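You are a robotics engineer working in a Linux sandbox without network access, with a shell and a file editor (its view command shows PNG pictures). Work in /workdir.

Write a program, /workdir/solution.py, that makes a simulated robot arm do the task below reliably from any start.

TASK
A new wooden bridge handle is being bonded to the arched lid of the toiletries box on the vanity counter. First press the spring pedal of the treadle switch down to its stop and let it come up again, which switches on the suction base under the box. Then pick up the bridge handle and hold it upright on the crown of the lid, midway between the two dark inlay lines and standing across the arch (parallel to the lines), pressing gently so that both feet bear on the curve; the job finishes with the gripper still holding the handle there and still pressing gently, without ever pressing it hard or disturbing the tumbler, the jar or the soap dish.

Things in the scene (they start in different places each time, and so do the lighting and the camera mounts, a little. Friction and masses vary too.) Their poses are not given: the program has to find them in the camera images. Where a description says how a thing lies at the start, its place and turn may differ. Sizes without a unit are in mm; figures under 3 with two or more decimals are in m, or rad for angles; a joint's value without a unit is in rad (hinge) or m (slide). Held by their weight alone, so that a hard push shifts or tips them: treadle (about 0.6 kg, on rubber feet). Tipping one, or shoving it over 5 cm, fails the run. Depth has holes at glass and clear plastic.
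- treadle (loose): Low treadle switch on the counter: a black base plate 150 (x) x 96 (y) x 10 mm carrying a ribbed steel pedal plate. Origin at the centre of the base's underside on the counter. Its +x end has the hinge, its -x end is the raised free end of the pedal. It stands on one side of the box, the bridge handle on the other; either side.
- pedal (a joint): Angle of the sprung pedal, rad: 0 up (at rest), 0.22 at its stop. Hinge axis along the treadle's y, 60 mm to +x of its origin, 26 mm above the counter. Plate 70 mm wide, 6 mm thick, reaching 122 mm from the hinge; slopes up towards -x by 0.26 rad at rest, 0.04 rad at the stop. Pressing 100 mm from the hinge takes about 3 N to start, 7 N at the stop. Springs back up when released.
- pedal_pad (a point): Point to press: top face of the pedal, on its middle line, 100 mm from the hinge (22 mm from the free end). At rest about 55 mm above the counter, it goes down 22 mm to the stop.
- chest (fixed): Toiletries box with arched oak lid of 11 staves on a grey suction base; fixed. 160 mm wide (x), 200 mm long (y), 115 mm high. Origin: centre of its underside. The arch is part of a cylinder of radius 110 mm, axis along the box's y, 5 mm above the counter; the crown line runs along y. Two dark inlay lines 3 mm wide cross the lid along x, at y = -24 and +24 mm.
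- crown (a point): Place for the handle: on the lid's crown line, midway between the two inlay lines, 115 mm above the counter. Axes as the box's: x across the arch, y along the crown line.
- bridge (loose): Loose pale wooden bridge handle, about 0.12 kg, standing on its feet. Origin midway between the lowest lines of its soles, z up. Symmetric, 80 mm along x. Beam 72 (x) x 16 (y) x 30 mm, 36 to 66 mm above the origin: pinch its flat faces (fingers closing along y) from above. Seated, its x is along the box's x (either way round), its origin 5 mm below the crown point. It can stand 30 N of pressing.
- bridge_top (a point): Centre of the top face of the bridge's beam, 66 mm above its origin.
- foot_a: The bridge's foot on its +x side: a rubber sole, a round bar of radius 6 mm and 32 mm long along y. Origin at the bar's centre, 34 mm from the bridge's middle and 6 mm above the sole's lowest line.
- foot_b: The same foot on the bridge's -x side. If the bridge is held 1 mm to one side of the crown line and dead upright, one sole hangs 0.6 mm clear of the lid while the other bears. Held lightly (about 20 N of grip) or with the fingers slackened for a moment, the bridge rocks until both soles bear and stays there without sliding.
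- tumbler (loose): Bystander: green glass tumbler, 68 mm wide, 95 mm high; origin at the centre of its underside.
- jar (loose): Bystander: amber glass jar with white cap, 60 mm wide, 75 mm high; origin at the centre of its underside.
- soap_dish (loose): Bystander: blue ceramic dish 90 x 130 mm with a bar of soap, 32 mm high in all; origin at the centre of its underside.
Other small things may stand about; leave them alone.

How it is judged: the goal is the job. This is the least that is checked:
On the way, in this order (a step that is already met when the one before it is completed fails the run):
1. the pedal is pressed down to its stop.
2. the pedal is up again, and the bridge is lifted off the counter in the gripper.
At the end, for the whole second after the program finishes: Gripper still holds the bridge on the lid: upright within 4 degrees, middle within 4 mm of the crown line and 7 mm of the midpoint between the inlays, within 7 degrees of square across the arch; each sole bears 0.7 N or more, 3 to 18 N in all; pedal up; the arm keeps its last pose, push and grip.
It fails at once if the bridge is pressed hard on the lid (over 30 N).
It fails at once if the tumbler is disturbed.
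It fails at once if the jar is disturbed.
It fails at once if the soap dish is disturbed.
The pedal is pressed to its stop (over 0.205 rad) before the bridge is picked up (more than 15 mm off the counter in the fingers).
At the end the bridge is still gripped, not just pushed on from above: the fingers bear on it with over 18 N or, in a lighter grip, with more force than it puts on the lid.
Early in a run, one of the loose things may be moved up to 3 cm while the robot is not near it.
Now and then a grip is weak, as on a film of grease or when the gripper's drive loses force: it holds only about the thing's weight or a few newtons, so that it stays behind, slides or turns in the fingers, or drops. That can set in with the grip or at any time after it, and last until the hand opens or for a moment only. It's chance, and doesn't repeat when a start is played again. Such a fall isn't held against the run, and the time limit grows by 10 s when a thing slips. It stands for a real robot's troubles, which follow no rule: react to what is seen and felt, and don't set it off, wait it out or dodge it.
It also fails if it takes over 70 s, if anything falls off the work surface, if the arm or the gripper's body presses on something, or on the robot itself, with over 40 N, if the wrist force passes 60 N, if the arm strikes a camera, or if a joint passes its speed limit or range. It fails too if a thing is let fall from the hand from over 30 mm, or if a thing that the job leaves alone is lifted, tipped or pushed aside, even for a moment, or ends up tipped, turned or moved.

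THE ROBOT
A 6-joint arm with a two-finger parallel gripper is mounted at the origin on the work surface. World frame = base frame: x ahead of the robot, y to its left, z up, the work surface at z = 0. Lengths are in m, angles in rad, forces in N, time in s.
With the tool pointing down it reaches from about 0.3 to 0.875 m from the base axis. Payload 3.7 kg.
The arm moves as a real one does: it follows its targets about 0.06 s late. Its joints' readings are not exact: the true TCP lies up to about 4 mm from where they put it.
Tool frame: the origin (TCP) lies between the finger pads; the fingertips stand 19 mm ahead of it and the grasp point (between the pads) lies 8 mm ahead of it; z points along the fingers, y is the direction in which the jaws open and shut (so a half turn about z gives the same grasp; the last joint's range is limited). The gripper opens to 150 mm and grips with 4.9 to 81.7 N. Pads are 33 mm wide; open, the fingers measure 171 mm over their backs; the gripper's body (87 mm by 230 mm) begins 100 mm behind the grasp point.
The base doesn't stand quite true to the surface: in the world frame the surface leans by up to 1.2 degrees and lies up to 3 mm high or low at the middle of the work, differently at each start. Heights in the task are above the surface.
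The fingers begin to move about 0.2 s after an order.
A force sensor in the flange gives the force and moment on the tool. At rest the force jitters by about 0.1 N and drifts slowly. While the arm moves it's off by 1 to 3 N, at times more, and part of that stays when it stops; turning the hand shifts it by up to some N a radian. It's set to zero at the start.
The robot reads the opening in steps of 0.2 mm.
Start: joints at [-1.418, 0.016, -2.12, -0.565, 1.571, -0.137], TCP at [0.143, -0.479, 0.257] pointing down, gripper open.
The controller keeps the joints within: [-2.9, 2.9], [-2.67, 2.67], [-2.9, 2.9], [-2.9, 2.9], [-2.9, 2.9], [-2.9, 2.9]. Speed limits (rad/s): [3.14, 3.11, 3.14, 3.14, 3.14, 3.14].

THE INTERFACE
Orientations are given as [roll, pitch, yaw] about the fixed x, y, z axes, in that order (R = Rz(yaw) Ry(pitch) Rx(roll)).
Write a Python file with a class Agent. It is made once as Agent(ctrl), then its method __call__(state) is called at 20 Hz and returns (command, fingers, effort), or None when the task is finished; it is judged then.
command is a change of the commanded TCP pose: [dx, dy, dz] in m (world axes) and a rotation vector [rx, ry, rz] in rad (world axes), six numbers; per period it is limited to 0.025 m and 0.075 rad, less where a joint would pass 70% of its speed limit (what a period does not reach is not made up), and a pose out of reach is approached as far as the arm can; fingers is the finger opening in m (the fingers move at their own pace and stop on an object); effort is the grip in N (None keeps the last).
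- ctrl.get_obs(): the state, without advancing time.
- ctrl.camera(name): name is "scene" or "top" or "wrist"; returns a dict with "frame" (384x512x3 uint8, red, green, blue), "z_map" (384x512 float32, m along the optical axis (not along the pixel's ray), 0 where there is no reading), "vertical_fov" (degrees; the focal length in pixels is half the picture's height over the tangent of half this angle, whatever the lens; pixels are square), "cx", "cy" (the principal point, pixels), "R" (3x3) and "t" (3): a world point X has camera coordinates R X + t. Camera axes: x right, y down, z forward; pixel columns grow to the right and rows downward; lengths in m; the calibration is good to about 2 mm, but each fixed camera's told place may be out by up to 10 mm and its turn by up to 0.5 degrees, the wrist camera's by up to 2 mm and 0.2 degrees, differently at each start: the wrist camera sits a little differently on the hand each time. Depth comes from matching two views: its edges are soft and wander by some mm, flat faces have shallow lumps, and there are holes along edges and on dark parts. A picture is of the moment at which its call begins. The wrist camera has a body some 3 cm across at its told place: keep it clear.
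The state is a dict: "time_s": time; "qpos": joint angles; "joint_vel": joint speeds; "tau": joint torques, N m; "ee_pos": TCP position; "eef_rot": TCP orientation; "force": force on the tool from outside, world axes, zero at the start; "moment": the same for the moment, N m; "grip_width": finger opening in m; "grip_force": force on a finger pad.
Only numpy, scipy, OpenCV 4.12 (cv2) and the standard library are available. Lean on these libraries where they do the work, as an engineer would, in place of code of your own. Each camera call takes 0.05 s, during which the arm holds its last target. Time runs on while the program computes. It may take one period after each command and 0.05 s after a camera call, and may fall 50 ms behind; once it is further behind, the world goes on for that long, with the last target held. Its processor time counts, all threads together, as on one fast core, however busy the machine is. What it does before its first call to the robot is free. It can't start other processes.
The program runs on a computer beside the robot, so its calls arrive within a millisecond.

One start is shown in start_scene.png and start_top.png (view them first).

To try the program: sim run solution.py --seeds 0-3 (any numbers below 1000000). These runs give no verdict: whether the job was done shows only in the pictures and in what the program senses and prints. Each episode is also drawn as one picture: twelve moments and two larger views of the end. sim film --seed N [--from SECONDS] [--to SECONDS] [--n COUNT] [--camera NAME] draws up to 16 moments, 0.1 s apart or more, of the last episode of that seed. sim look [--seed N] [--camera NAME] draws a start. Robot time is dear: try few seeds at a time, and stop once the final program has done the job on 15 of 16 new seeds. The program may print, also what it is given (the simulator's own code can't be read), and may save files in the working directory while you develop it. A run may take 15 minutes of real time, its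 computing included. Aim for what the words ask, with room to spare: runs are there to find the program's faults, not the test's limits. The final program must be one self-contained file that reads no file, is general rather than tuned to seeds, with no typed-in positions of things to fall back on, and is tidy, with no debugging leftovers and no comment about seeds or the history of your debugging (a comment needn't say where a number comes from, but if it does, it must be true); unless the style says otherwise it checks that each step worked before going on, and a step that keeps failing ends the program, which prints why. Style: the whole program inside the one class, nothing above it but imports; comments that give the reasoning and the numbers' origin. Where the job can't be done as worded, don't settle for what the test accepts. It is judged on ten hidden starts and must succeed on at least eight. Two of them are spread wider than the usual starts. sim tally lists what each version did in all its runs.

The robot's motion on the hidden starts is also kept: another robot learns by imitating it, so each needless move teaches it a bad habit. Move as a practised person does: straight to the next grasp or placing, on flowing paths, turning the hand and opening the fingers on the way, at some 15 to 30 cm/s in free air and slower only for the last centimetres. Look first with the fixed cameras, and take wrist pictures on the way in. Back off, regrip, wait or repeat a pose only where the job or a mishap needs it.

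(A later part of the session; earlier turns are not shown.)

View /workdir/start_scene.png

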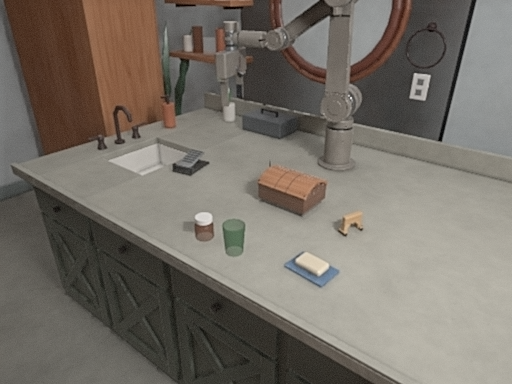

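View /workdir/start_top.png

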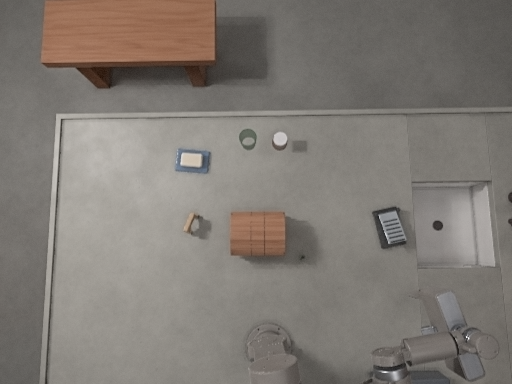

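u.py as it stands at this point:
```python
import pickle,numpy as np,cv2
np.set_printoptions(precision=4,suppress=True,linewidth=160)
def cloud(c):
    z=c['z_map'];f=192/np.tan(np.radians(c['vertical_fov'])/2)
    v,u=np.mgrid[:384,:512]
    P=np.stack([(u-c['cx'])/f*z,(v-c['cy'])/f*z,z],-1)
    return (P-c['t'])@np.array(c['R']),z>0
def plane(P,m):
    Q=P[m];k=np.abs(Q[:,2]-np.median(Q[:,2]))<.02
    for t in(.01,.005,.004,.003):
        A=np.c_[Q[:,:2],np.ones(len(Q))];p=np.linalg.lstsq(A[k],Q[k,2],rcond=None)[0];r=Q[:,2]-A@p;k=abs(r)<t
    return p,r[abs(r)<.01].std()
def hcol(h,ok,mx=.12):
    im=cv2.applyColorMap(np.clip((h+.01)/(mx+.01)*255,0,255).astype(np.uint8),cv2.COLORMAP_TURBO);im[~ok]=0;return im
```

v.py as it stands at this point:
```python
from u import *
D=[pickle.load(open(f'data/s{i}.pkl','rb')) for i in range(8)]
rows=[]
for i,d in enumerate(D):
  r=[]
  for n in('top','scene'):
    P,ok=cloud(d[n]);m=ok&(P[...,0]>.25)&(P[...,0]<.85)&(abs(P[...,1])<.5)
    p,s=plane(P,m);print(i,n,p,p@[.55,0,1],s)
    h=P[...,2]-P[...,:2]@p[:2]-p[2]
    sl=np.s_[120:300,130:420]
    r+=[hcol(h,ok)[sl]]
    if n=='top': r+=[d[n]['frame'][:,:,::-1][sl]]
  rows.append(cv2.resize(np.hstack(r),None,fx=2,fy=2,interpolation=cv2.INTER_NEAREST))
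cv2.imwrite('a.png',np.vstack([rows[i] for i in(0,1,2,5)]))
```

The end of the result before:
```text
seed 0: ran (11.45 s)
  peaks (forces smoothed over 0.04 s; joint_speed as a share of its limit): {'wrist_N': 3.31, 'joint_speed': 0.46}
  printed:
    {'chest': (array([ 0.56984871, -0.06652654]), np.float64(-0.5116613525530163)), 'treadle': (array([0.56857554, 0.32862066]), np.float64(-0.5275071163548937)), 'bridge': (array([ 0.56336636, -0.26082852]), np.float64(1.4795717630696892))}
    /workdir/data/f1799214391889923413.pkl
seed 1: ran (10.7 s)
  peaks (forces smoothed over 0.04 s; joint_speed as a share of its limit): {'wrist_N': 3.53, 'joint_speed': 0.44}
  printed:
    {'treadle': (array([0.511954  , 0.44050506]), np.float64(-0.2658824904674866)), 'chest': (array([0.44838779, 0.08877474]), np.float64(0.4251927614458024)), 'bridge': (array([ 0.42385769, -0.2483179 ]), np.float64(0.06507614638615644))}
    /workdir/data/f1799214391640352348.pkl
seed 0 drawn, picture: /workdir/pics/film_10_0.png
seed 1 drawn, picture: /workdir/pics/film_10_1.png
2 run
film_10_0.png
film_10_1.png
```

```bash
cd /workdir; mv data/f1799214391889923413.pkl data/f0.pkl; mv data/f1799214391640352348.pkl data/f1.pkl; cat > v.py <<'E'
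from u import *
rows=[]
for s in (0,1):
  D,L,o=pickle.load(open(f'data/f{s}.pkl','rb'))
  a=[];b=[]
  for tag,st,c in D[2:]:
    P,ok=cloud(c);p,sd=plane(P,ok&(abs(P[...,2])<.02));print(s,tag,p,p@[.55,0,1],sd,st['grip_width'])
    from scipy.spatial.transform import Rotation as Rot
    R=Rot.from_euler('xyz',st['eef_rot']).as_matrix();print('   cam in tool',R.T@(-np.array(c['R']).T@c['t']-st['ee_pos']))
    if 'mov' in tag: continue
    h=P[...,2]-P[...,:2]@p[:2]-p[2]
    a.append(c['frame'][:,:,::-1]);b.append(hcol(h,ok))
  rows+=[np.hstack(a),np.hstack(b)]
cv2.imwrite('a.png',np.vstack(rows))
for st,p in L[::4]: print('%.2f'%st['time_s'],st['ee_pos'],st['ee_pos']-p,st['force'].round(2),st['moment'].round(3),round(st['grip_width'],4),round(st['grip_force'],1))
E
python3 v.py
```

View /workdir/a.png

```text
0 treadle_mov [0.0033 0.0162 0.002 ] 0.0037637038021824318 0.001430396590249185 0.000434
   cam in tool [ 0.0822 -0.0122 -0.1885]
0 treadle [0.0032 0.0165 0.0019] 0.003715269172927438 0.0014192187292737047 0.000434
   cam in tool [ 0.0822 -0.0122 -0.1885]
0 chest_mov [0.0042 0.0146 0.0027] 0.004972950457563375 0.0012799599598535463 0.049909999999999996
   cam in tool [ 0.0822 -0.0122 -0.1885]
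0 chest [0.0043 0.0143 0.0028] 0.00516704727230464 0.0009648667159199767 0.049909999999999996
   cam in tool [ 0.0822 -0.0122 -0.1885]
0 bridge_mov [0.0002 0.0112 0.0052] 0.005284514246375849 0.0009132871622980968 0.049909999999999996
   cam in tool [ 0.0822 -0.0122 -0.1885]
0 bridge [0.0001 0.0109 0.0053] 0.005381420442471544 0.0008919338818391566 0.049909999999999996
   cam in tool [ 0.0822 -0.0122 -0.1885]
1 treadle_mov [-0.0148  0.003   0.0101] 0.0019943331535166604 0.0012201160020614934 0.000434
   cam in tool [ 0.0822 -0.0122 -0.1885]
1 treadle [-0.015   0.003   0.0102] 0.0019883587266301614 0.001319055780979089 0.000434
   cam in tool [ 0.0822 -0.0122 -0.1885]
1 chest_mov [-0.0145  0.0017  0.0106] 0.0026621731853419747 0.0012008774480054315 0.049909999999999996
   cam in tool [ 0.0822 -0.0122 -0.1885]
1 chest [-0.0142  0.0013  0.0106] 0.002817074987250514 0.000914024326132396 0.049909999999999996
   cam in tool [ 0.0822 -0.0122 -0.1885]
1 bridge_mov [-0.0135 -0.0007  0.0107] 0.003298281617024279 0.0009349242566587253 0.049909999999999996
   cam in tool [ 0.0822 -0.0122 -0.1885]
1 bridge [-0.0136 -0.0011  0.0109] 0.0033937560127371242 0.0008717453197621548 0.049909999999999996
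   cam in tool [ 0.0822 -0.0122 -0.1885]
0.00 [ 0.1428 -0.4786  0.2568] [0. 0. 0.] [0. 0. 0.] [0.012 0.008 0.004] 0.1499 0.0
0.30 [ 0.1476 -0.466   0.2553] [-0.0045 -0.0106 -0.    ] [ 0.02 -0.68  0.46] [-0.106  0.04   0.014] 0.1499 0.0
0.50 [ 0.1663 -0.4188  0.2523] [-0.0061 -0.0139  0.0001] [1.14 2.87 0.93] [ 0.024 -0.016  0.037] 0.1222 0.0
0.70 [ 0.1876 -0.3671  0.25  ] [-0.0057 -0.014   0.001 ] [ 2.35  2.3  -1.58] [ 0.03  -0.01   0.048] 0.0868 0.0
0.90 [ 0.2085 -0.3152  0.247 ] [-0.0056 -0.014   0.0012] [2.22 4.12 0.11] [ 0.038 -0.022  0.071] 0.0514 0.0
1.10 [ 0.2294 -0.2634  0.2439] [-0.0055 -0.0141  0.0013] [ 0.92  4.85 -0.22] [ 0.041 -0.025  0.084] 0.0161 0.0
1.30 [ 0.2503 -0.2116  0.2409] [-0.0054 -0.0142  0.0015] [1.8  5.23 1.79] [ 0.022 -0.03   0.107] 0.0004 0.0
1.50 [ 0.2713 -0.1598  0.2379] [-0.0053 -0.0142  0.0017] [ 2.29  5.06 -0.41] [ 0.05  -0.034  0.101] 0.0004 0.0
1.70 [ 0.2917 -0.1075  0.2345] [-0.0057 -0.0138  0.0015] [ 1.33  4.62 -0.56] [ 0.034 -0.028  0.095] 0.0004 0.0
1.90 [ 0.3123 -0.0555  0.2313] [-0.0059 -0.0137  0.0015] [2.96 5.65 1.08] [ 0.045 -0.019  0.082] 0.0004 0.0
2.10 [ 0.3328 -0.0036  0.2277] [-0.0063 -0.0137  0.0011] [ 2.4   5.61 -0.01] [ 0.041 -0.006  0.088] 0.0004 0.0
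2.30 [0.3536 0.0481 0.2244] [-0.0063 -0.0138  0.001 ] [3.6  5.83 0.27] [ 0.044 -0.02   0.081] 0.0004 0.0
2.50 [0.3744 0.0999 0.2211] [-0.0064 -0.014   0.0009] [3.   6.02 0.05] [ 0.039 -0.017  0.106] 0.0004 0.0
2.70 [0.3952 0.1516 0.2178] [-0.0064 -0.0142  0.0009] [2.33 4.42 0.99] [ 0.051 -0.02   0.106] 0.0004 0.0
2.90 [0.4162 0.2033 0.2146] [-0.0063 -0.0143  0.0008] [ 1.61  5.82 -0.09] [ 0.048 -0.017  0.098] 0.0004 0.0
3.10 [0.4373 0.2552 0.2116] [-0.0059 -0.0143  0.0011] [ 2.08  4.98 -0.45] [ 0.041 -0.015  0.076] 0.0004 0.0
3.30 [0.4586 0.3071 0.2087] [-0.0055 -0.0143  0.0014] [ 2.01  5.64 -0.6 ] [ 0.047 -0.029  0.101] 0.0004 0.0
3.50 [0.4795 0.3589 0.2055] [-0.0055 -0.0143  0.0014] [ 1.78  5.62 -0.7 ] [ 0.047 -0.019  0.089] 0.0004 0.0
3.75 [0.4994 0.4082 0.2005] [-0.0042 -0.0114  0.006 ] [3.15 4.2  0.52] [-0.09   0.072  0.089] 0.0004 0.0
3.95 [0.5123 0.4395 0.1711] [-0.0004 -0.0031  0.0128] [ 1.29  6.25 -1.63] [ 0.156 -0.077  0.099] 0.0004 0.0
4.15 [0.5107 0.4403 0.1341] [-0.0014 -0.0005  0.0016] [ 2.61  5.42 -0.66] [ 0.04  -0.011  0.087] 0.0004 0.0
4.35 [0.5115 0.44   0.1307] [-0.0005 -0.0006  0.0004] [1.91 6.1  0.46] [ 0.055 -0.012  0.109] 0.0004 0.0
4.55 [0.5119 0.4401 0.131 ] [-0.0001 -0.0005  0.0007] [ 2.1   5.81 -0.15] [ 0.046 -0.001  0.099] 0.0004 0.0
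4.80 [0.5111 0.4393 0.1427] [-0.0009 -0.0012 -0.0114] [ 2.72  5.84 -1.42] [ 0.053 -0.003  0.11 ] 0.0004 0.0
5.00 [0.5128 0.439  0.1875] [ 0.0019  0.0047 -0.0046] [1.71 6.32 1.89] [ 0.164 -0.032  0.095] 0.0004 0.0
5.20 [0.5082 0.412  0.2091] [0.0039 0.0136 0.0026] [2.03 8.84 0.87] [ 0.149 -0.011  0.143] 0.0115 0.0
5.40 [0.4973 0.3574 0.2078] [0.003  0.0142 0.0025] [ 1.04  7.62 -1.1 ] [ 0.043 -0.029  0.15 ] 0.0449 0.0
5.60 [0.4875 0.302  0.2066] [0.0031 0.0139 0.0024] [ 0.91 11.   -0.86] [ 0.09  -0.013  0.171] 0.0499 0.0
5.80 [0.4776 0.2469 0.2054] [0.0032 0.0139 0.0024] [ 1.22  9.96 -0.47] [0.079 0.002 0.152] 0.0499 0.0
6.00 [0.4677 0.1917 0.2042] [0.0032 0.0138 0.0024] [-0.44  8.49  0.64] [ 0.067 -0.019  0.15 ] 0.0499 0.0
6.25 [0.4569 0.1325 0.2031] [0.002  0.0075 0.0023] [ 0.73 12.32  0.65] [ 0.221 -0.005  0.146] 0.0499 0.0
6.45 [0.451  0.0986 0.202 ] [0.0017 0.0049 0.0019] [ 1.21  8.79 -0.58] [-0.014 -0.004  0.163] 0.0499 0.0
6.65 [0.4492 0.0889 0.2015] [ 0.0007 -0.0002  0.0015] [1.07 9.99 0.11] [ 0.073 -0.014  0.16 ] 0.0499 0.0
6.85 [0.4489 0.0888 0.2012] [ 0.0004 -0.0002  0.0012] [ 1.11 10.23  0.18] [ 0.093 -0.023  0.173] 0.0499 0.0
7.10 [0.4479 0.0817 0.2003] [0.0007 0.0085 0.0003] [ 0.61 11.29  0.4 ] [ 0.215 -0.039  0.174] 0.0499 0.0
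7.30 [0.4446 0.0376 0.2002] [0.0011 0.0154 0.0003] [ 1.65  6.9  -1.14] [ 0.078 -0.009  0.144] 0.0499 0.0
7.50 [ 0.4406 -0.0193  0.2006] [0.0012 0.0143 0.0006] [2.09 7.42 1.27] [ 0.062 -0.018  0.136] 0.0499 0.0
7.70 [ 0.4359 -0.075   0.2007] [0.0005 0.0144 0.0007] [1.72 7.19 0.56] [ 0.059 -0.025  0.134] 0.0499 0.0
7.90 [ 0.432  -0.1309  0.2008] [0.0006 0.0145 0.0008] [1.51 8.15 0.41] [ 0.073 -0.032  0.132] 0.0499 0.0
8.10 [ 0.4284 -0.1869  0.2012] [0.0011 0.0139 0.0012] [1.03 8.23 0.63] [ 0.053 -0.018  0.142] 0.0499 0.0
8.35 [ 0.4261 -0.2337  0.1903] [0.0018 0.0082 0.0116] [0.61 7.58 0.99] [ 0.003 -0.003  0.139] 0.0499 0.0
8.55 [ 0.4242 -0.253   0.1516] [ 0.0005 -0.0019  0.01  ] [1.57 7.4  0.01] [-0.035 -0.025  0.138] 0.0499 0.0
8.75 [ 0.4226 -0.248   0.1297] [-0.0012  0.0004 -0.001 ] [ 2.16  7.93 -0.57] [ 0.097 -0.019  0.126] 0.0499 0.0
8.95 [ 0.4239 -0.2487  0.1311] [ 0.0001 -0.0003  0.0008] [1.64 7.74 0.08] [ 0.053 -0.016  0.125] 0.0499 0.0
9.20 [ 0.4237 -0.2486  0.1328] [-0.0001 -0.0003 -0.0044] [ 2.42  7.82 -0.59] [ 0.05  -0.034  0.12 ] 0.0499 0.0
9.40 [ 0.4232 -0.2481  0.164 ] [-0.0006  0.0001 -0.012 ] [ 1.29  8.28 -1.79] [0.074 0.005 0.138] 0.0499 0.0
```

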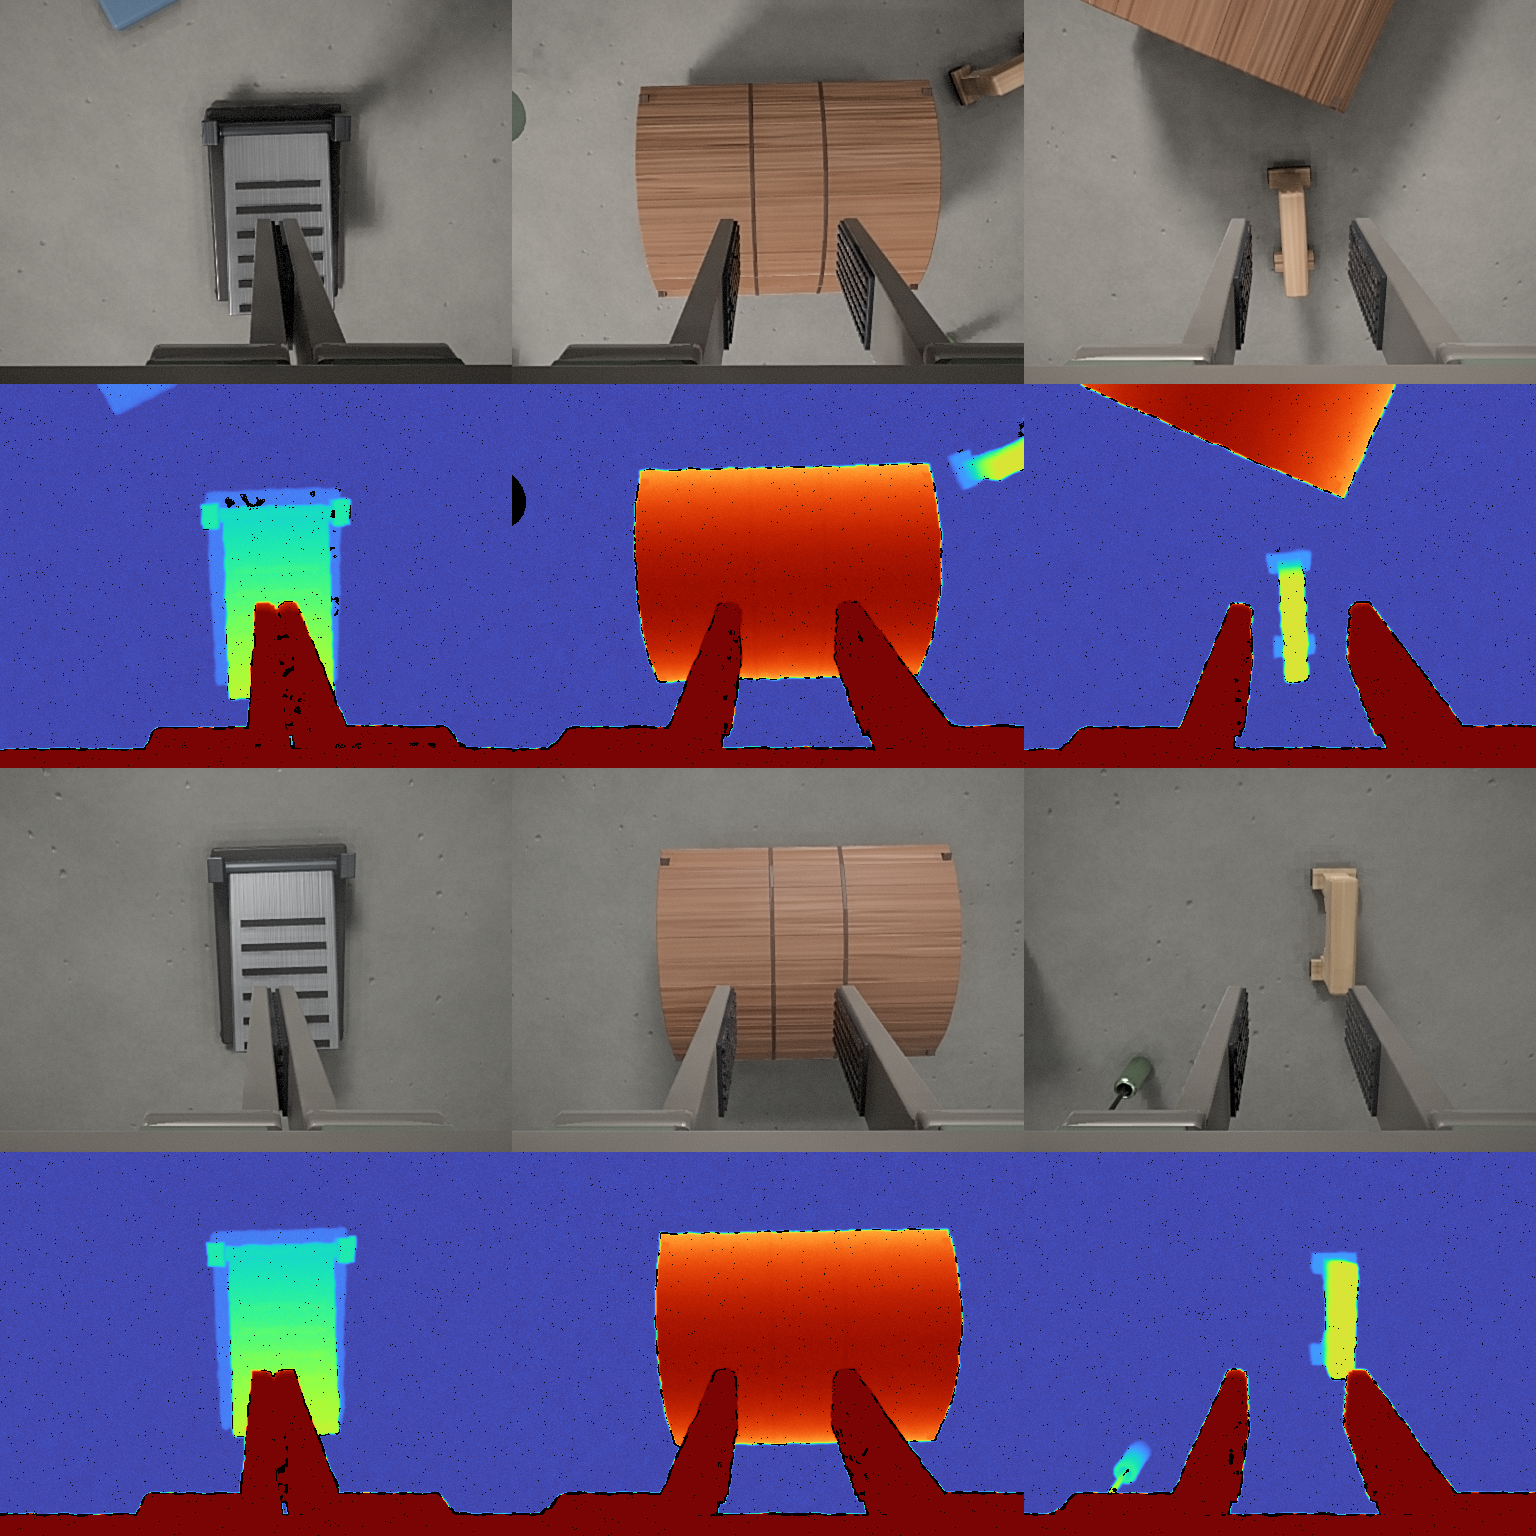

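```bash
cd /workdir; cat > v.py <<'E'
from u import *
from scipy.spatial.transform import Rotation as Rot
from scipy.optimize import least_squares
ims=[]
def scat(a,b,col,lim,sc):
    im=np.full((500,500,3),255,np.uint8);u=((a-lim[0])*sc+250).astype(int);v=(250-(b-lim[1])*sc).astype(int);k=(u>0)&(u<499)&(v>0)&(v<499)
    for g in np.arange(-.3,.3,.01):
        cv2.line(im,(int((g-lim[0])*sc+250),0),(int((g-lim[0])*sc+250),499),(230,230,230) if abs(g)>1e-6 else (0,0,255));cv2.line(im,(0,int(250-(g-lim[1])*sc)),(499,int(250-(g-lim[1])*sc)),(230,230,230) if abs(g)>1e-6 else (0,0,255))
    for du in(0,1):
      for dv in(0,1): im[v[k]+dv,u[k]+du]=col[k]
    return im
for s in (0,1):
  D,L,o=pickle.load(open(f'data/f{s}.pkl','rb'));row=[]
  for tag,st,c in D[2:]:
    P,ok=cloud(c);p,sd=plane(P,ok&(abs(P[...,2])<.02));col=c['frame'][:,:,::-1]
    n=np.r_[-p[:2],1];n/=np.linalg.norm(n);S=Rot.from_rotvec(np.cross([0,0,1],n)).as_matrix();Q=(P-[0,0,p[2]])@S
    R=Rot.from_euler('xyz',st['eef_rot']).as_matrix();T=(P-st['ee_pos'])@R
    if 'chest' in tag:
      c0,a=o['chest'];m=ok&(Q[...,2]>.072)&(Q[...,2]<.125)&(np.linalg.norm(Q[...,:2]-c0,axis=-1)<.15)
      me=cv2.erode(cv2.morphologyEx(m.astype(np.uint8),cv2.MORPH_CLOSE,np.ones((3,3))),np.ones((9,9)))>0;me&=m
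      def loc(X,x): return (X-[x[0],c0[1],x[2]])@Rot.from_euler('z',x[1]).as_matrix()
      X=Q[me][::10]
      for fr in(0,1):
        r=least_squares(lambda x:np.hypot(*loc(X,x)[:,[0,2]].T)-.11-fr*x[3],[c0[0],a,.005,0],loss='soft_l1',f_scale=.001);print(s,tag,r.x,r.fun.std())
      Lq=loc(Q[m],r.x);print('  ext',np.percentile(Lq[:,0],[.2,99.8]),np.percentile(Lq[:,1],[.2,99.8]),np.percentile(Lq[:,1],[.2,99.8]).mean())
      g=c['frame'].mean(-1)[m];b=np.round(Lq[:,1]*1000).astype(int)+150;pr=np.bincount(b,g)/np.maximum(np.bincount(b),1);print('  dark',np.sort(np.argsort(pr[90:210])[:6]-60))
      if tag=='chest': row.append(scat(Lq[:,0],10*(np.hypot(Lq[:,0],Lq[:,2])-.11),col[m],(0,0),2800))
    if tag=='bridge':
      c0,a=o['bridge'];m=ok&(Q[...,2]>.004)&(Q[...,2]<.075)&(np.linalg.norm(Q[...,:2]-c0,axis=-1)<.085);B=(Q[m]-np.r_[c0,0])@Rot.from_euler('z',a).as_matrix()
      row.append(scat(B[:,0],B[:,2],col[m],(.02*s,.03),4000))
      m=ok&(T[...,2]<.03);row+=[scat(T[m][:,1],-T[m][:,2],col[m],(0,.04),3000),scat(T[m][:,0],-T[m][:,2],col[m],(0,.04),3000)]
  ims.append(np.hstack(row))
cv2.imwrite('a.png',np.vstack(ims))
E
python3 v.py
```

View /workdir/a.png

```text
0 chest_mov [ 0.5708 -0.4895  0.0053  0.    ] 0.0006916657141070052
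0 chest_mov [ 0.5707 -0.4894  0.005   0.0003] 0.0006911918868897978
  ext [-0.0798  0.0798] [-0.1073  0.0982] -0.004536491525182984
  dark [-27 -26 -25  21  22  23]
0 chest [ 0.5708 -0.4891  0.0053  0.    ] 0.0006516088476210219
0 chest [ 0.5708 -0.4892  0.0049  0.0003] 0.0006511198387918575
  ext [-0.0795  0.0797] [-0.1057  0.0998] -0.002955853675111711
  dark [-27 -26 -25  21  22  23]
1 chest_mov [0.4515 0.4439 0.0051 0.    ] 0.0006588685205864826
1 chest_mov [0.4515 0.4439 0.0049 0.0002] 0.0006587737208509436
  ext [-0.0797  0.0796] [-0.116   0.0859] -0.015070309861355269
  dark [-39 -38 -37   9  10  11]
1 chest [0.4518 0.4434 0.0051 0.    ] 0.0006658359012308397
1 chest [0.4517 0.4434 0.0048 0.0003] 0.000665614946789986
  ext [-0.0786  0.0796] [-0.1177  0.0886] -0.014579873453544584
  dark [-39 -38   8   9  10  11]
```

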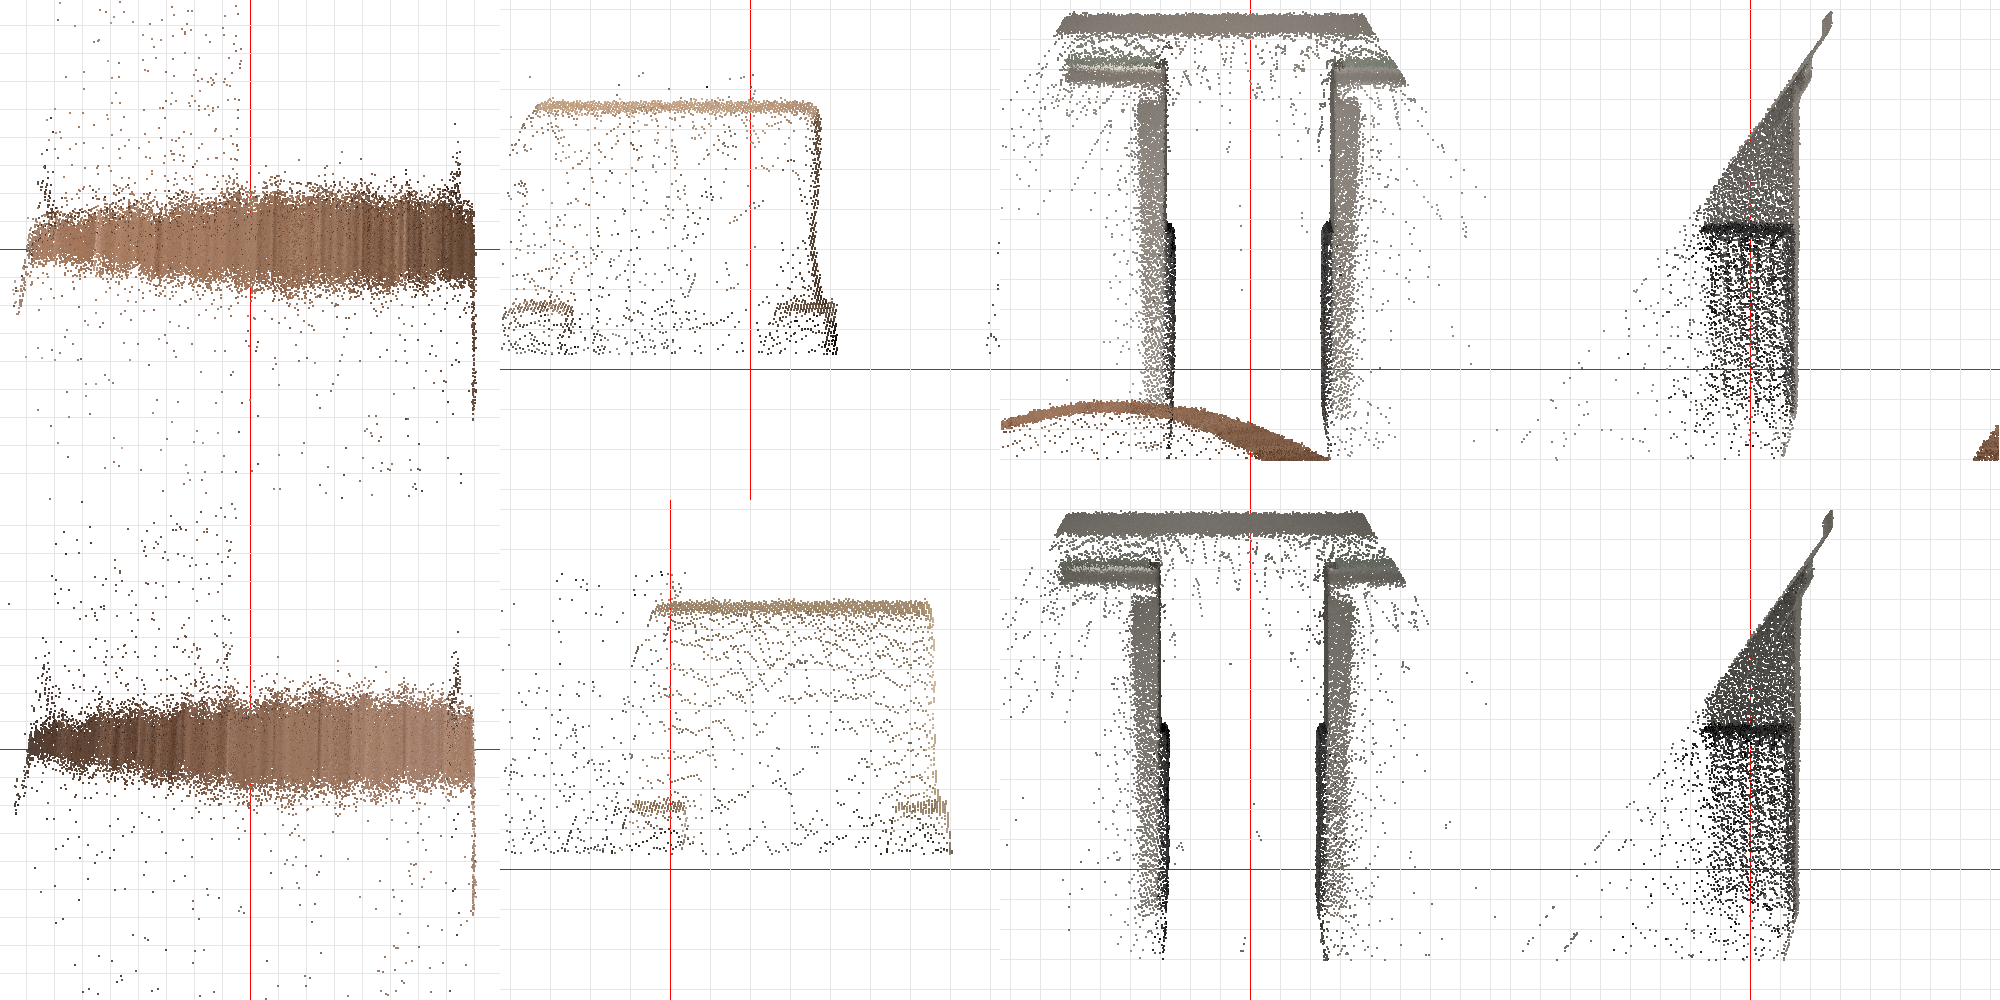

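```bash
cd /workdir; cat > solution.py <<'E'
from types import SimpleNamespace

import cv2
import numpy as np
from scipy.optimize import least_squares
from scipy.spatial.transform import Rotation


class Agent:
    """Press the treadle, pick up the bridge handle and hold it seated on the lid.

    The top camera gives rough poses, wrist pictures on the way in give exact ones, and
    the force sensor ends both presses. The job is a generator that yields one command
    per period. Poses are 4x4 matrices in the world frame; units are m, rad, N and s.
    """

    DT = 0.05

    # Sizes from the task description.
    TIP = 0.019             # fingertips ahead of the TCP
    PAD_HALF = 0.0165       # half a finger pad's width
    PEDAL_UP = 0.26         # the pedal's slope at rest
    PEDAL_DOWN = 0.04       # ... and at its stop
    PEDAL_STROKE = 0.022
    LID_RADIUS = 0.110
    CROWN = 0.115
    SEAT = 0.110            # the seated bridge's origin above the counter
    INLAY = 0.024
    BEAM_TOP = 0.066
    BEAM_HALF = 0.036
    BEAM_WIDTH = 0.016
    FOOT = 0.034

    # Choices.
    SPEED = 0.28            # in free air
    ACCEL = 0.9
    TURN_SPEED = 1.3        # under the interface's 1.5 rad/s, so no command is cut short
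    TURN_ACCEL = 4.0
    CRUISE = 0.195          # TCP height at which a carried bridge clears the crown by 28 mm
    GRASP = 0.054           # TCP above the bridge's origin: the pads cover the whole beam
    OPEN = 0.040            # 12 mm to spare each side, yet slim enough beside the box
    GRIP = 22.0             # over the 18 N asked for, and light enough to let the bridge rock
    PRESS = 9.5             # near the middle of the 3 to 18 N asked for
    TRIES = 4

    def __init__(self, ctrl):
        self.ctrl = ctrl
        self.steps = self.job()
        self.state = None
        self.fingers, self.effort = 0.0, self.GRIP
        self.velocity, self.spin = np.zeros(3), np.zeros(3)
        self.jaw_middle = 0.0
        self.rows, self.cols = np.mgrid[:384, :512].astype(np.float32)

    def __call__(self, state):
        self.state = state
        try:
            return next(self.steps, None)
        except RuntimeError as reason:
            print(f"Stopped at {state['time_s']:.1f} s: {reason}")
            return None

    # ------------------------------------------------------------------ the job

    def job(self):
        start = self.tcp()
        self.target, self.angles = start[:3, 3].copy(), self.hand_angles(start)
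        self.corner = self.target.copy()
        self.survey()
        yield from self.work_pedal()
        for _ in range(self.TRIES):
            if (yield from self.pick()) and (yield from self.carry()) and (yield from self.seat()):
                print("Done: the bridge is held on the crown with both soles bearing.")
                return
            yield from self.find_again()
        raise RuntimeError("the bridge keeps getting out of the grip")

    def survey(self):
        """Rough poses of the box, the pedal and the bridge from the top camera."""
        for _ in range(self.TRIES):
            view = self.look("top")
            self.box = self.find_box(view)
            if self.box is None:
                continue
            self.pad, self.bridge = self.find_pedal(view), self.find_bridge(view)
            if self.pad is not None and self.bridge is not None:
                return
        raise RuntimeError("the top camera does not show the box, the treadle and the bridge")

    def work_pedal(self):
        """Press the pedal to its stop with the shut fingers and see it come up again."""
        yield from self.travel(self.raised(self.pedal_touch(), 0.18), blend=0.04)
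        for _ in range(self.TRIES):
            pad = self.find_pedal(self.look("wrist"))
            if pad is None:
                yield from self.move(self.raised(self.pedal_touch(), 0.18))
                continue
            self.pad = pad
            pressed = yield from self.press_pedal()
            # The bridge may have been moved since the survey, and the arm is now clear of it.
            bridge = self.find_bridge(self.look("top"))
            if bridge is not None:
                self.bridge = bridge
            yield from self.move(self.shifted(self.pedal_touch(), z=0.01), speed=0.12, blend=0.01)
            yield from self.move(self.raised(self.pedal_touch(), self.CRUISE), blend=0.06)
            if abs(self.pedal_slope(self.look("wrist")) - self.PEDAL_UP) > 0.04:
                raise RuntimeError("the pedal has not come up again")
            if pressed:
                return
            print("The pedal did not reach its stop; pressing again.")
        raise RuntimeError("the pedal could not be found and pressed to its stop")

    def pedal_touch(self):
        """Hand pose at first touch. The pedal slopes, so the fingertips' edge goes on the pad."""
        return self.easiest_turn(self.pad @ self.pose([self.PAD_HALF, 0, self.TIP], roll=np.pi))

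    def press_pedal(self):
        touch = self.pedal_touch()
        yield from self.descend(self.shifted(touch, z=0.006), end_speed=0.05)
        zero = self.state["force"][2]
        # The pad swings about the hinge: following the chord keeps the fingers from dragging it.
        lean = (self.PEDAL_UP + self.PEDAL_DOWN) / 2
        down = self.pad[:3, :3] @ [-np.sin(lean), 0, -np.cos(lean)]
        # 12 N is the spring's 7 N, the sensor's 3 N of error in motion and 2 N to spare.
        while self.state["force"][2] - zero < 12.0:
            left = self.target[2] - (touch[2, 3] - self.PEDAL_STROKE)
            if left < -0.012:
                break
            yield self.step(down * np.clip(6 * left, 0.012, 0.05))
        self.velocity, self.corner = np.zeros(3), self.target.copy()
        return self.pedal_slope(self.look("wrist")) < self.PEDAL_DOWN + 0.015

    def grasp_pose(self):
        return self.easiest_turn(self.bridge @ self.pose([0, 0, self.GRASP], roll=np.pi),
                                 then=self.box) @ self.pose([0, -self.jaw_middle, 0])

    def pick(self):
        """Go over to the standing bridge and pinch its beam."""
        self.fingers = self.OPEN
        yield from self.travel(self.raised(self.grasp_pose(), self.CRUISE - 0.01), blend=0.035)
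        for height in (0.125, None):
            view = self.look("wrist")
            self.find_jaws(view)
            bridge = self.find_bridge(view)
            if bridge is not None:
                self.bridge = bridge
                break
            if height is None:
                return False
            yield from self.move(self.raised(self.grasp_pose(), height), blend=0.01)
        yield from self.descend(self.grasp_pose())
        return (yield from self.close())

    def close(self):
        self.fingers, self.effort = 0.0, self.GRIP
        for _ in range(24):
            width = self.state["grip_width"]
            yield self.step()
            if self.state["grip_force"] > 0.7 * self.GRIP and abs(self.state["grip_width"] - width) < 0.0003:
                break
        return self.holding()

    def holding(self):
        return abs(self.state["grip_width"] - self.BEAM_WIDTH) < 0.005

    def carry(self):
        """Lift the bridge and bring it over the crown."""
        above = self.easiest_turn(self.box @ self.pose([0, 0, self.CRUISE], roll=np.pi))
        for leg in (self.move(self.raised(self.commanded(), self.CRUISE), blend=0.04),
                    self.travel(above, blend=0.025)):
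            for command in leg:
                yield command
                if not self.holding():
                    return False
        return True

    def seat(self):
        view = self.look("wrist")
        self.box = self.fit_lid(view)
        held = self.fit_held(view)
        goal = self.box @ self.pose([0, 0, self.SEAT]) @ np.linalg.inv(held)
        yield from self.descend(self.shifted(goal, z=0.004), end_speed=0.01)
        zero = self.state["force"][2]
        for _ in range(50):
            push = self.state["force"][2] - zero
            yield self.step([0, 0, -np.clip(0.0006 * (self.PRESS - push), -0.006, 0.006)])
        self.look("wrist")
        return True

    def find_again(self):
        raise RuntimeError("lost")
        yield

    # ------------------------------------------------------------------ motion

    def step(self, velocity=(0, 0, 0), spin=(0, 0, 0)):
        """The command for one period at this velocity and these rates of the hand's angles."""
        self.velocity, self.spin = np.array(velocity, float), np.array(spin, float)
        before = self.commanded()[:3, :3]
        self.target = self.target + self.velocity * self.DT
        self.angles = self.angles + self.spin * self.DT
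        turn = Rotation.from_matrix(self.commanded()[:3, :3] @ before.T).as_rotvec()
        return np.r_[self.velocity * self.DT, turn], self.fingers, self.effort

    def move(self, goal, speed=SPEED, blend=0.0, end_speed=0.0):
        """Follow the line from the last goal to this one, turning the hand on the way.

        With a blend, return that far short of the goal and still moving, so that the
        next move rounds the corner.
        """
        end, angles = goal[:3, 3], self.hand_angles(goal)
        line = self.unit(end - self.corner)
        self.corner = end.copy()
        while True:
            gap, turn = end - self.target, angles - self.angles
            far, angle = np.linalg.norm(gap), np.linalg.norm(turn)
            if far <= max(blend, end_speed * self.DT, 0.0003) and angle <= 0.004 + 5 * blend:
                return
            # Aim at a point on the line at most 4 cm ahead, and brake at 2/3 of the limit.
            along = max(gap @ line, 0.0)
            aim = gap - line * (along - min(0.04, 0.5 * along))
            rate = min(self.TURN_SPEED, np.sqrt(1.3 * self.TURN_ACCEL * angle), angle / 0.08)
            pace = min(speed, np.sqrt(end_speed ** 2 + 1.3 * self.ACCEL * far), end_speed + far / 0.1)
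            # Whichever of travel and turn would finish much earlier takes its time instead.
            if angle > 0.1:
                pace = min(pace, far * self.TURN_SPEED / angle)
            rate = min(rate, 0.1 + 1.5 * angle * speed / max(far, 1e-6))
            yield self.step(
                self.velocity + self.capped(self.unit(aim) * pace - self.velocity, self.ACCEL * self.DT),
                self.spin + self.capped(self.unit(turn) * rate - self.spin, self.TURN_ACCEL * self.DT))

    def travel(self, goal, blend):
        """A long move, bowed outwards if it would pass the arm's inner reach of 0.3 m."""
        line = goal[:3, 3] - self.corner
        share = -(self.corner[:2] @ line[:2]) / max(line[:2] @ line[:2], 1e-9)
        nearest = self.corner + share * line
        if 0.1 < share < 0.9 and np.linalg.norm(nearest[:2]) < 0.31:
            nearest[:2] = 0.33 * self.unit(nearest[:2])
            yaw = self.angles[2] + share * (self.hand_angles(goal)[2] - self.angles[2])
            yield from self.move(self.pose(nearest, np.pi, 0, yaw), blend=0.07)
        yield from self.move(goal, blend=blend)

    def descend(self, goal, end_speed=0.0):
        """Swing onto the vertical through the goal and come down it."""
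        self.corner = goal[:3, 3] + [0, 0, 1]
        yield from self.move(goal, speed=0.2, end_speed=end_speed)

    def easiest_turn(self, hand, then=None):
        """This hand pose or its half-turned twin: whichever needs less turning, counting the
        turn onwards to `then`. The last joint stands at the bearing less the yaw."""
        def cost(option):
            yaw = self.hand_angles(option)[2]
            last_joint = np.arctan2(option[1, 3], option[0, 3]) - yaw
            onward = 0 if then is None else abs(np.arctan(then[1, 0] / then[0, 0]) - yaw)
            return abs(yaw - self.angles[2]) * 0.5 + onward + 0.5 * abs(last_joint) + 10 * (abs(last_joint) > 2.6)
        return min(hand, hand @ self.pose(yaw=np.pi), key=cost)

    # ------------------------------------------------------------------ vision

    def look(self, camera):
        """A picture as world points with their heights above the counter it shows."""
        hand = self.tcp(self.ctrl.get_obs())
        shot = self.ctrl.camera(camera)
        depth = shot["z_map"]
        scale = depth * np.float32(np.tan(np.radians(shot["vertical_fov"]) / 2) / 192)
        points = np.dstack([(self.cols - np.float32(shot["cx"])) * scale,
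                            (self.rows - np.float32(shot["cy"])) * scale, depth])
        to_world = np.transpose(shot["R"])
        points = cv2.transform(points, np.c_[to_world, -to_world @ shot["t"]])
        x, y, z = cv2.split(points)
        valid = (depth > 0) & (x > 0.1) & (x * x + y * y < 0.95 ** 2)
        floor = points[::4, ::4][(valid & (np.abs(z) < 0.03))[::4, ::4]]
        if len(floor) < 200:
            raise RuntimeError(f"the {camera} camera does not show the counter")
        # About three times each camera's measured depth noise on the bare counter.
        noise = 0.003 if camera == "wrist" else 0.010
        a, b, c = self.fit_plane(floor, noise)[0].tolist()
        return SimpleNamespace(points=points, valid=valid, rgb=shot["frame"], hand=hand, noise=noise,
                               height=z - (a * x + b * y + c), close=camera == "wrist",
                               counter=self.pose([0, 0, c], roll=b, pitch=-a))

    def blobs(self, view, mask):
        """For each connected patch of the mask: points in the counter's frame, and colours."""
        count, labels, stats, _ = cv2.connectedComponentsWithStats(
            (mask & view.valid).astype(np.uint8), connectivity=4)
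        for label in range(1, count):
            left, top, width, height, area = stats[label]
            if area >= (300 if view.close else 25):
                window = np.s_[top:top + height, left:left + width]
                inside = labels[window] == label
                yield self.local(view.points[window][inside], view.counter), view.rgb[window][inside]

    def find_box(self, view):
        """The box is the only 200 x 160 mm thing between its eaves' and its crown's height."""
        for points, _ in self.blobs(view, (view.height > 0.075) & (view.height < 0.135)):
            middle, yaw, length, width = self.outline(points)
            if abs(length - 0.2) < 0.03 and abs(width - 0.16) < 0.03:
                return view.counter @ self.pose([*middle, 0], yaw=yaw % np.pi - np.pi / 2)
        return None

    def find_pedal(self, view):
        """Pose of the pedal's pad, x towards the hinge: a 70 mm wide plate with the right slope."""
        for points, _ in self.blobs(view, (view.height > 0.024) & (view.height < 0.07)):
            plane, flat = self.fit_plane(points, view.noise)
            if abs(np.arctan(np.hypot(*plane[:2])) - self.PEDAL_UP) > 0.1:
                continue
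            frame = self.pose(yaw=np.arctan2(-plane[1], -plane[0]))
            plate = self.local(points[flat], frame)
            # Above 42 mm only the plate is left, without the hinge's blocks.
            plate = plate[plate[:, 2] > 0.042]
            if len(plate) < 100:
                continue
            (free_end, right), (_, left) = np.percentile(plate[:, :2], [1, 99], axis=0)
            if abs(left - right - 0.07) < 0.015:
                pad = frame @ self.pose([free_end + 0.02, (left + right) / 2, 0])
                pad[2, 3] = plane @ [*pad[:2, 3], 1]
                return view.counter @ pad
        return None

    def pedal_slope(self, view):
        """The slope of the pedal's plate against the counter, wherever it is in its stroke."""
        x, y, _ = cv2.split(self.local(view.points, self.pad))
        hand = self.local(view.points, view.hand)
        plate = (view.valid & (x > -0.015) & (x < 0.08) & (np.abs(y) < 0.03)
                 & (view.height > 0.02) & (view.height < 0.07)
                 & ((np.abs(hand[..., 1]) > 0.018) | (hand[..., 0] > 0.024)))
        if plate.sum() < 300:
            raise RuntimeError("the pedal is no longer where it was seen")
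        plane, _ = self.fit_plane(self.local(view.points[plate], view.counter), 0.002)
        return np.arctan(np.hypot(*plane[:2]))

    def find_bridge(self, view):
        """Pose of the standing bridge: a wood-coloured 72 x 16 mm face, 66 mm up."""
        best, least = None, 1.0
        for points, colours in self.blobs(view, np.abs(view.height - self.BEAM_TOP) < view.noise + 0.002):
            middle, yaw, length, width = self.outline(points)
            bridge = view.counter @ self.pose([*middle, 0], yaw=yaw)
            misfit = np.hypot(length - 2 * self.BEAM_HALF, width - self.BEAM_WIDTH) / (2.2 * view.noise)
            if misfit < least and self.warmth(colours).mean() > 0.08 and self.box_gap(bridge) > 0.012:
                best, least = bridge, misfit
        return best

    def find_jaws(self, view):
        """Where the camera sees the middle of the open jaws: its sideways mounting error."""
        x, y, z = self.local(view.points[view.valid], view.hand).T
        inner = (z > -0.085) & (z < -0.055) & (x < 0.011)
        faces = [y[inner & (np.abs(y - side * (self.state["grip_width"] / 2 + 0.003)) < 0.006)]
                 for side in (-1, 1)]
        if min(map(len, faces)) > 30:
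            self.jaw_middle = np.clip(np.mean([np.median(face) for face in faces]), -0.003, 0.003)

    def fit_lid(self, view):
        """Exact pose of the box: the arch gives the crown line, the inlays the place along it."""
        rough = np.linalg.inv(view.counter) @ self.box
        rough = view.counter @ self.pose([*rough[:2, 3], 0], yaw=np.arctan2(rough[1, 0], rough[0, 0]))
        points, hand = self.local(view.points, rough), self.local(view.points, view.hand)
        lid = (view.valid & (np.abs(points[..., 0]) < 0.09) & (np.abs(points[..., 1]) < 0.12)
               & (view.height > 0.086) & (view.height < 0.119)
               & ((np.abs(hand[..., 1]) > 0.019) | (np.abs(hand[..., 0]) > 0.05) | (hand[..., 2] > 0.06)))
        points, grey = points[lid].astype(float), view.rgb[lid].sum(axis=1)
        if len(points) < 3000:
            return None

        def frame(fit):
            return self.pose([fit[0], 0, fit[1]], yaw=fit[2])

        def off_arch(fit, sample):
            x, _, z = self.local(sample, frame(fit)).T
            return np.hypot(x, z - (self.CROWN - self.LID_RADIUS)) - self.LID_RADIUS

        fit = least_squares(off_arch, np.zeros(3), args=(points[::len(points) // 2000],),
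                            loss="cauchy", f_scale=0.0015, x_scale=[1, 1, 15]).x
        on_arch = np.abs(off_arch(fit, points)) < 0.002
        # Brightness along the crown in 1 mm bins; the inlays are two dips 48 mm apart.
        y = self.local(points[on_arch], frame(fit))[:, 1]
        bins = dict(bins=120, range=(-0.06, 0.06))
        counts = np.histogram(y, **bins)[0]
        profile = np.histogram(y, weights=grey[on_arch].astype(float), **bins)[0] / np.maximum(counts, 1)
        profile = np.where(counts > 5, profile / np.median(profile), 1.0)
        dips = np.convolve(1 - profile, np.ones(3) / 3, "same")
        pair = np.minimum(dips[:-48], dips[48:])
        if on_arch.mean() < 0.7 or pair.max() < 0.06:
            return None
        return rough @ frame(fit) @ self.pose([0, (pair.argmax() + 0.5) / 1000 - 0.06 + self.INLAY, 0])

    def fit_held(self, view):
        """Pose of the gripped bridge in the hand's frame."""
        return self.pose([0, self.jaw_middle, self.GRASP], roll=np.pi)

    # ------------------------------------------------------------------ geometry

    def tcp(self, state=None):
        state = state or self.state
        return self.pose(state["ee_pos"], *state["eef_rot"])

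    def commanded(self):
        return self.pose(self.target, self.angles[0] + np.pi, *self.angles[1:])

    def box_gap(self, pose):
        """Level distance of a pose from the box's 160 x 200 mm footprint."""
        offset = np.abs(self.local(pose[:3, 3], self.box)[:2]) - [0.08, 0.1]
        return np.linalg.norm(np.maximum(offset, 0))

    def raised(self, pose, height):
        """The pose moved to this height above the counter."""
        return self.shifted(pose, z=height - self.local(pose[:3, 3], self.box)[2])

    def shifted(self, pose, z):
        return self.pose([0, 0, z]) @ pose

    @staticmethod
    def pose(position=(0, 0, 0), roll=0.0, pitch=0.0, yaw=0.0):
        matrix = np.eye(4)
        matrix[:3, :3] = Rotation.from_euler("xyz", [roll, pitch, yaw]).as_matrix()
        matrix[:3, 3] = position
        return matrix

    @staticmethod
    def hand_angles(pose):
        """Roll, pitch and yaw with the roll counted from pointing down, so that it never wraps."""
        return Rotation.from_matrix(pose[:3, :3] * [1, -1, -1]).as_euler("xyz")

    @staticmethod
    def local(points, frame):
        """The points' coordinates in the frame."""
        if points.ndim == 3:
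            return cv2.transform(points, np.linalg.inv(frame)[:3])
        return (points - frame[:3, 3]) @ frame[:3, :3]

    @staticmethod
    def fit_plane(points, tolerance):
        """z = a x + b y + c by least squares, shedding outliers; also which points lie on it."""
        design = np.c_[points[:, :2], np.ones(len(points))]
        keep = np.ones(len(points), bool)
        for slack in (4, 2, 1, 1):
            plane = np.linalg.lstsq(design[keep], points[keep, 2], rcond=None)[0]
            error = np.abs(design @ plane - points[:, 2])
            keep = error <= max(slack * tolerance, np.median(error))
        return plane, keep

    @staticmethod
    def outline(points):
        """Middle, direction, length and width of an oblong patch seen from above."""
        axes = np.linalg.eigh(np.cov(points[:, :2].T))[1][:, ::-1]
        low, high = np.percentile(points[:, :2] @ axes, [0.5, 99.5], axis=0)
        return axes @ (low + high) / 2, np.arctan2(axes[1, 0], axes[0, 0]), *(high - low)

    @staticmethod
    def warmth(colours):
        """Red against blue: near 0 for the counter, steel and the hand, above 0.1 for wood."""
        red, blue = colours[..., 0].astype(np.float32), colours[..., 2].astype(np.float32)
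        return (red - blue) / (red + blue + 1)

    @staticmethod
    def unit(vector):
        return vector / max(np.linalg.norm(vector), 1e-9)

    @staticmethod
    def capped(vector, limit):
        return vector * min(1.0, limit / max(np.linalg.norm(vector), 1e-9))
E
cat > wrap.txt <<'E'

import pickle, time, sys, traceback
Base = Agent
class Agent(Base):
    def __init__(s, ctrl):
        s.D=[]; s.L=[]
        class C:
            def get_obs(_): return ctrl.get_obs()
            def camera(_, n):
                st=ctrl.get_obs(); c=ctrl.camera(n); s.D.append((sys._getframe(2).f_code.co_name,n,st,c,{k:getattr(s,k,None) for k in('box','pad','bridge','jaw_middle')})); return c
        super().__init__(C())
    def __call__(s, st):
        t=time.process_time()
        try: r=super().__call__(st)
        except Exception: traceback.print_exc(file=sys.stdout); r=None
        g=s.steps; nm=[]
        while g is not None and getattr(g,'gi_frame',None): nm.append(g.gi_code.co_name); g=g.gi_yieldfrom
        s.L.append((st,s.target.copy(),'/'.join(nm[1:]),time.process_time()-t))
        if r is None:
            fn='/workdir/data/r%d.pkl'%time.time_ns(); pickle.dump((s.D,s.L,s.box),open(fn,'wb')); print('LOG',fn)
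        return r
E
cat > go.sh <<'E'
#!/bin/bash
# usage: go.sh seeds [extra wrapper]
cat solution.py wrap.txt $2 > dev.py; sim run dev.py --seeds $1 > out.txt 2>&1; grep -v 'LOG\|drawn' out.txt; grep drawn out.txt | tail -1
awk '/^seed [0-9]+:/{s=$2+0} /LOG/{system("mv "$2" data/run"s".pkl")}' out.txt
E
chmod +x go.sh
cat >> u.py <<'E'
def agent(c,st,**k):
    from solution import Agent
    class C:
        def get_obs(_):return st
        def camera(_,n):return c
    a=Agent(C());a.state=st;a.__dict__.update(k);return a
def pp(M):
    from scipy.spatial.transform import Rotation as Rot
    return None if M is None else np.r_[M[:3,3]*1000,Rot.from_matrix(M[:3,:3]).as_euler('xyz',degrees=True)].round(1)
E
cat > v.py <<'E'
from u import *
import time
for i in range(8):
    d=pickle.load(open(f'data/s{i}.pkl','rb'));a=agent(d['top'],d['st']);t=time.process_time();a.survey();print(i,pp(a.box),pp(a.pad),pp(a.bridge),round(time.process_time()-t,3))
for s in (0,1):
  D,L,o=pickle.load(open(f'data/f{s}.pkl','rb'))
  b=agent(D[1][2],D[1][1]);b.survey()
  for tag,st,c in D[2:]:
    a=agent(c,st,box=b.box,pad=b.pad);t=time.process_time();v=a.look('wrist')
    if 'tre' in tag: a.pad=a.find_pedal(v);print(tag,pp(a.pad),a.pad is not None and a.pedal_slope(v))
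    if 'che' in tag: print(tag,pp(a.fit_lid(v)))
    if 'bri' in tag: a.find_jaws(v);print(tag,pp(a.find_bridge(v)),a.jaw_middle)
    print('    ',round(time.process_time()-t,3))
E
OMP_NUM_THREADS=1 OPENBLAS_NUM_THREADS=1 python3 v.py
```

```text
0 [575.1 -66.   -0.1   0.6   0.5 -31.2] [535.5 347.4  60.8   0.7   0.4 -20.3] [ 562.6 -256.8   -2.6    0.1   -0.8   89.2] 0.023
1 [447.9  89.5   0.1   0.8   0.9  26.7] [476.1 451.5  55.7   0.    1.2 -14.8] [ 423.3 -249.1   -1.4   -0.4   -1.2 -178.3] 0.016
2 [554.7  69.7   9.9   0.9  -0.  -22.4] [528.9 346.3  68.5   0.9  -0.2 -13.5] [ 398.2 -412.4    1.6   -0.6    0.7 -151.8] 0.015
3 [436.9  -2.    0.7  -0.   -1.1   3. ] [338.9 340.7  51.6  -0.6  -0.9  33.9] [ 418.9 -327.9    0.2   -1.     0.4  111.4] 0.015
4 [630.3   1.2  -7.8  -0.4   0.7 -24.2] [429.  427.5  47.8   0.2   0.8  14.6] [ 505.1 -391.2   -5.8    0.4   -0.7  154. ] 0.014
5 [561.8 -40.1  -4.1   1.    0.3 -12.5] [ 475.8 -396.3   43.     0.9    0.4  -20.8] [561.  411.6   4.   -0.9  -0.5 153.2] 0.014
6 [530.3  75.8   6.1  -0.1   0.8  -7.1] [ 501.1 -269.8   61.4    0.2    0.8   14.5] [539.1 364.    5.8   0.8  -0.2 105.2] 0.016
7 [504.3 -78.   -2.    1.1  -0.6 -15.3] [504.3 311.1  59.9   1.2  -0.5 -22.7] [ 574.4 -334.2   -5.1   -0.6    1.1 -161.9] 0.011
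treadle_mov [528.5 345.9  64.6   0.9   0.3 -28.5] 0.2616055057140653
     0.019
treadle [530.2 344.9  63.9   0.9   0.3 -28.6] 0.26421417317429235
     0.016
chest_mov [569.4 -69.    4.4   0.9   0.2 -28. ]
     0.017
chest [570.  -68.2   4.6   0.8   0.2 -28.1]
     0.015
bridge_mov [ 560.1 -279.     2.2    0.    -0.6   88.4] -0.0005678621158302123
     0.021
bridge [ 560.4 -279.2    2.3    0.    -0.6   87.9] -0.0005573150696281046
     0.015
treadle_mov [486.4 438.2  59.5  -0.    0.9 -13.5] 0.2625065975668041
     0.015
treadle [487.6 438.1  59.1  -0.    0.9 -13.3] 0.26343074232865926
     0.016
chest_mov [457.8  75.6   4.2   0.4   0.7  25.4]
     0.016
chest [457.9  75.7   4.3   0.4   0.7  25.5]
     0.02
bridge_mov [ 455.5 -273.2    4.8   -0.    -0.8 -176.4] -0.002617239887597142
     0.02
bridge [ 456.2 -273.4    5.     0.    -0.8 -176.1] -0.0026248480319986545
     0.017
```

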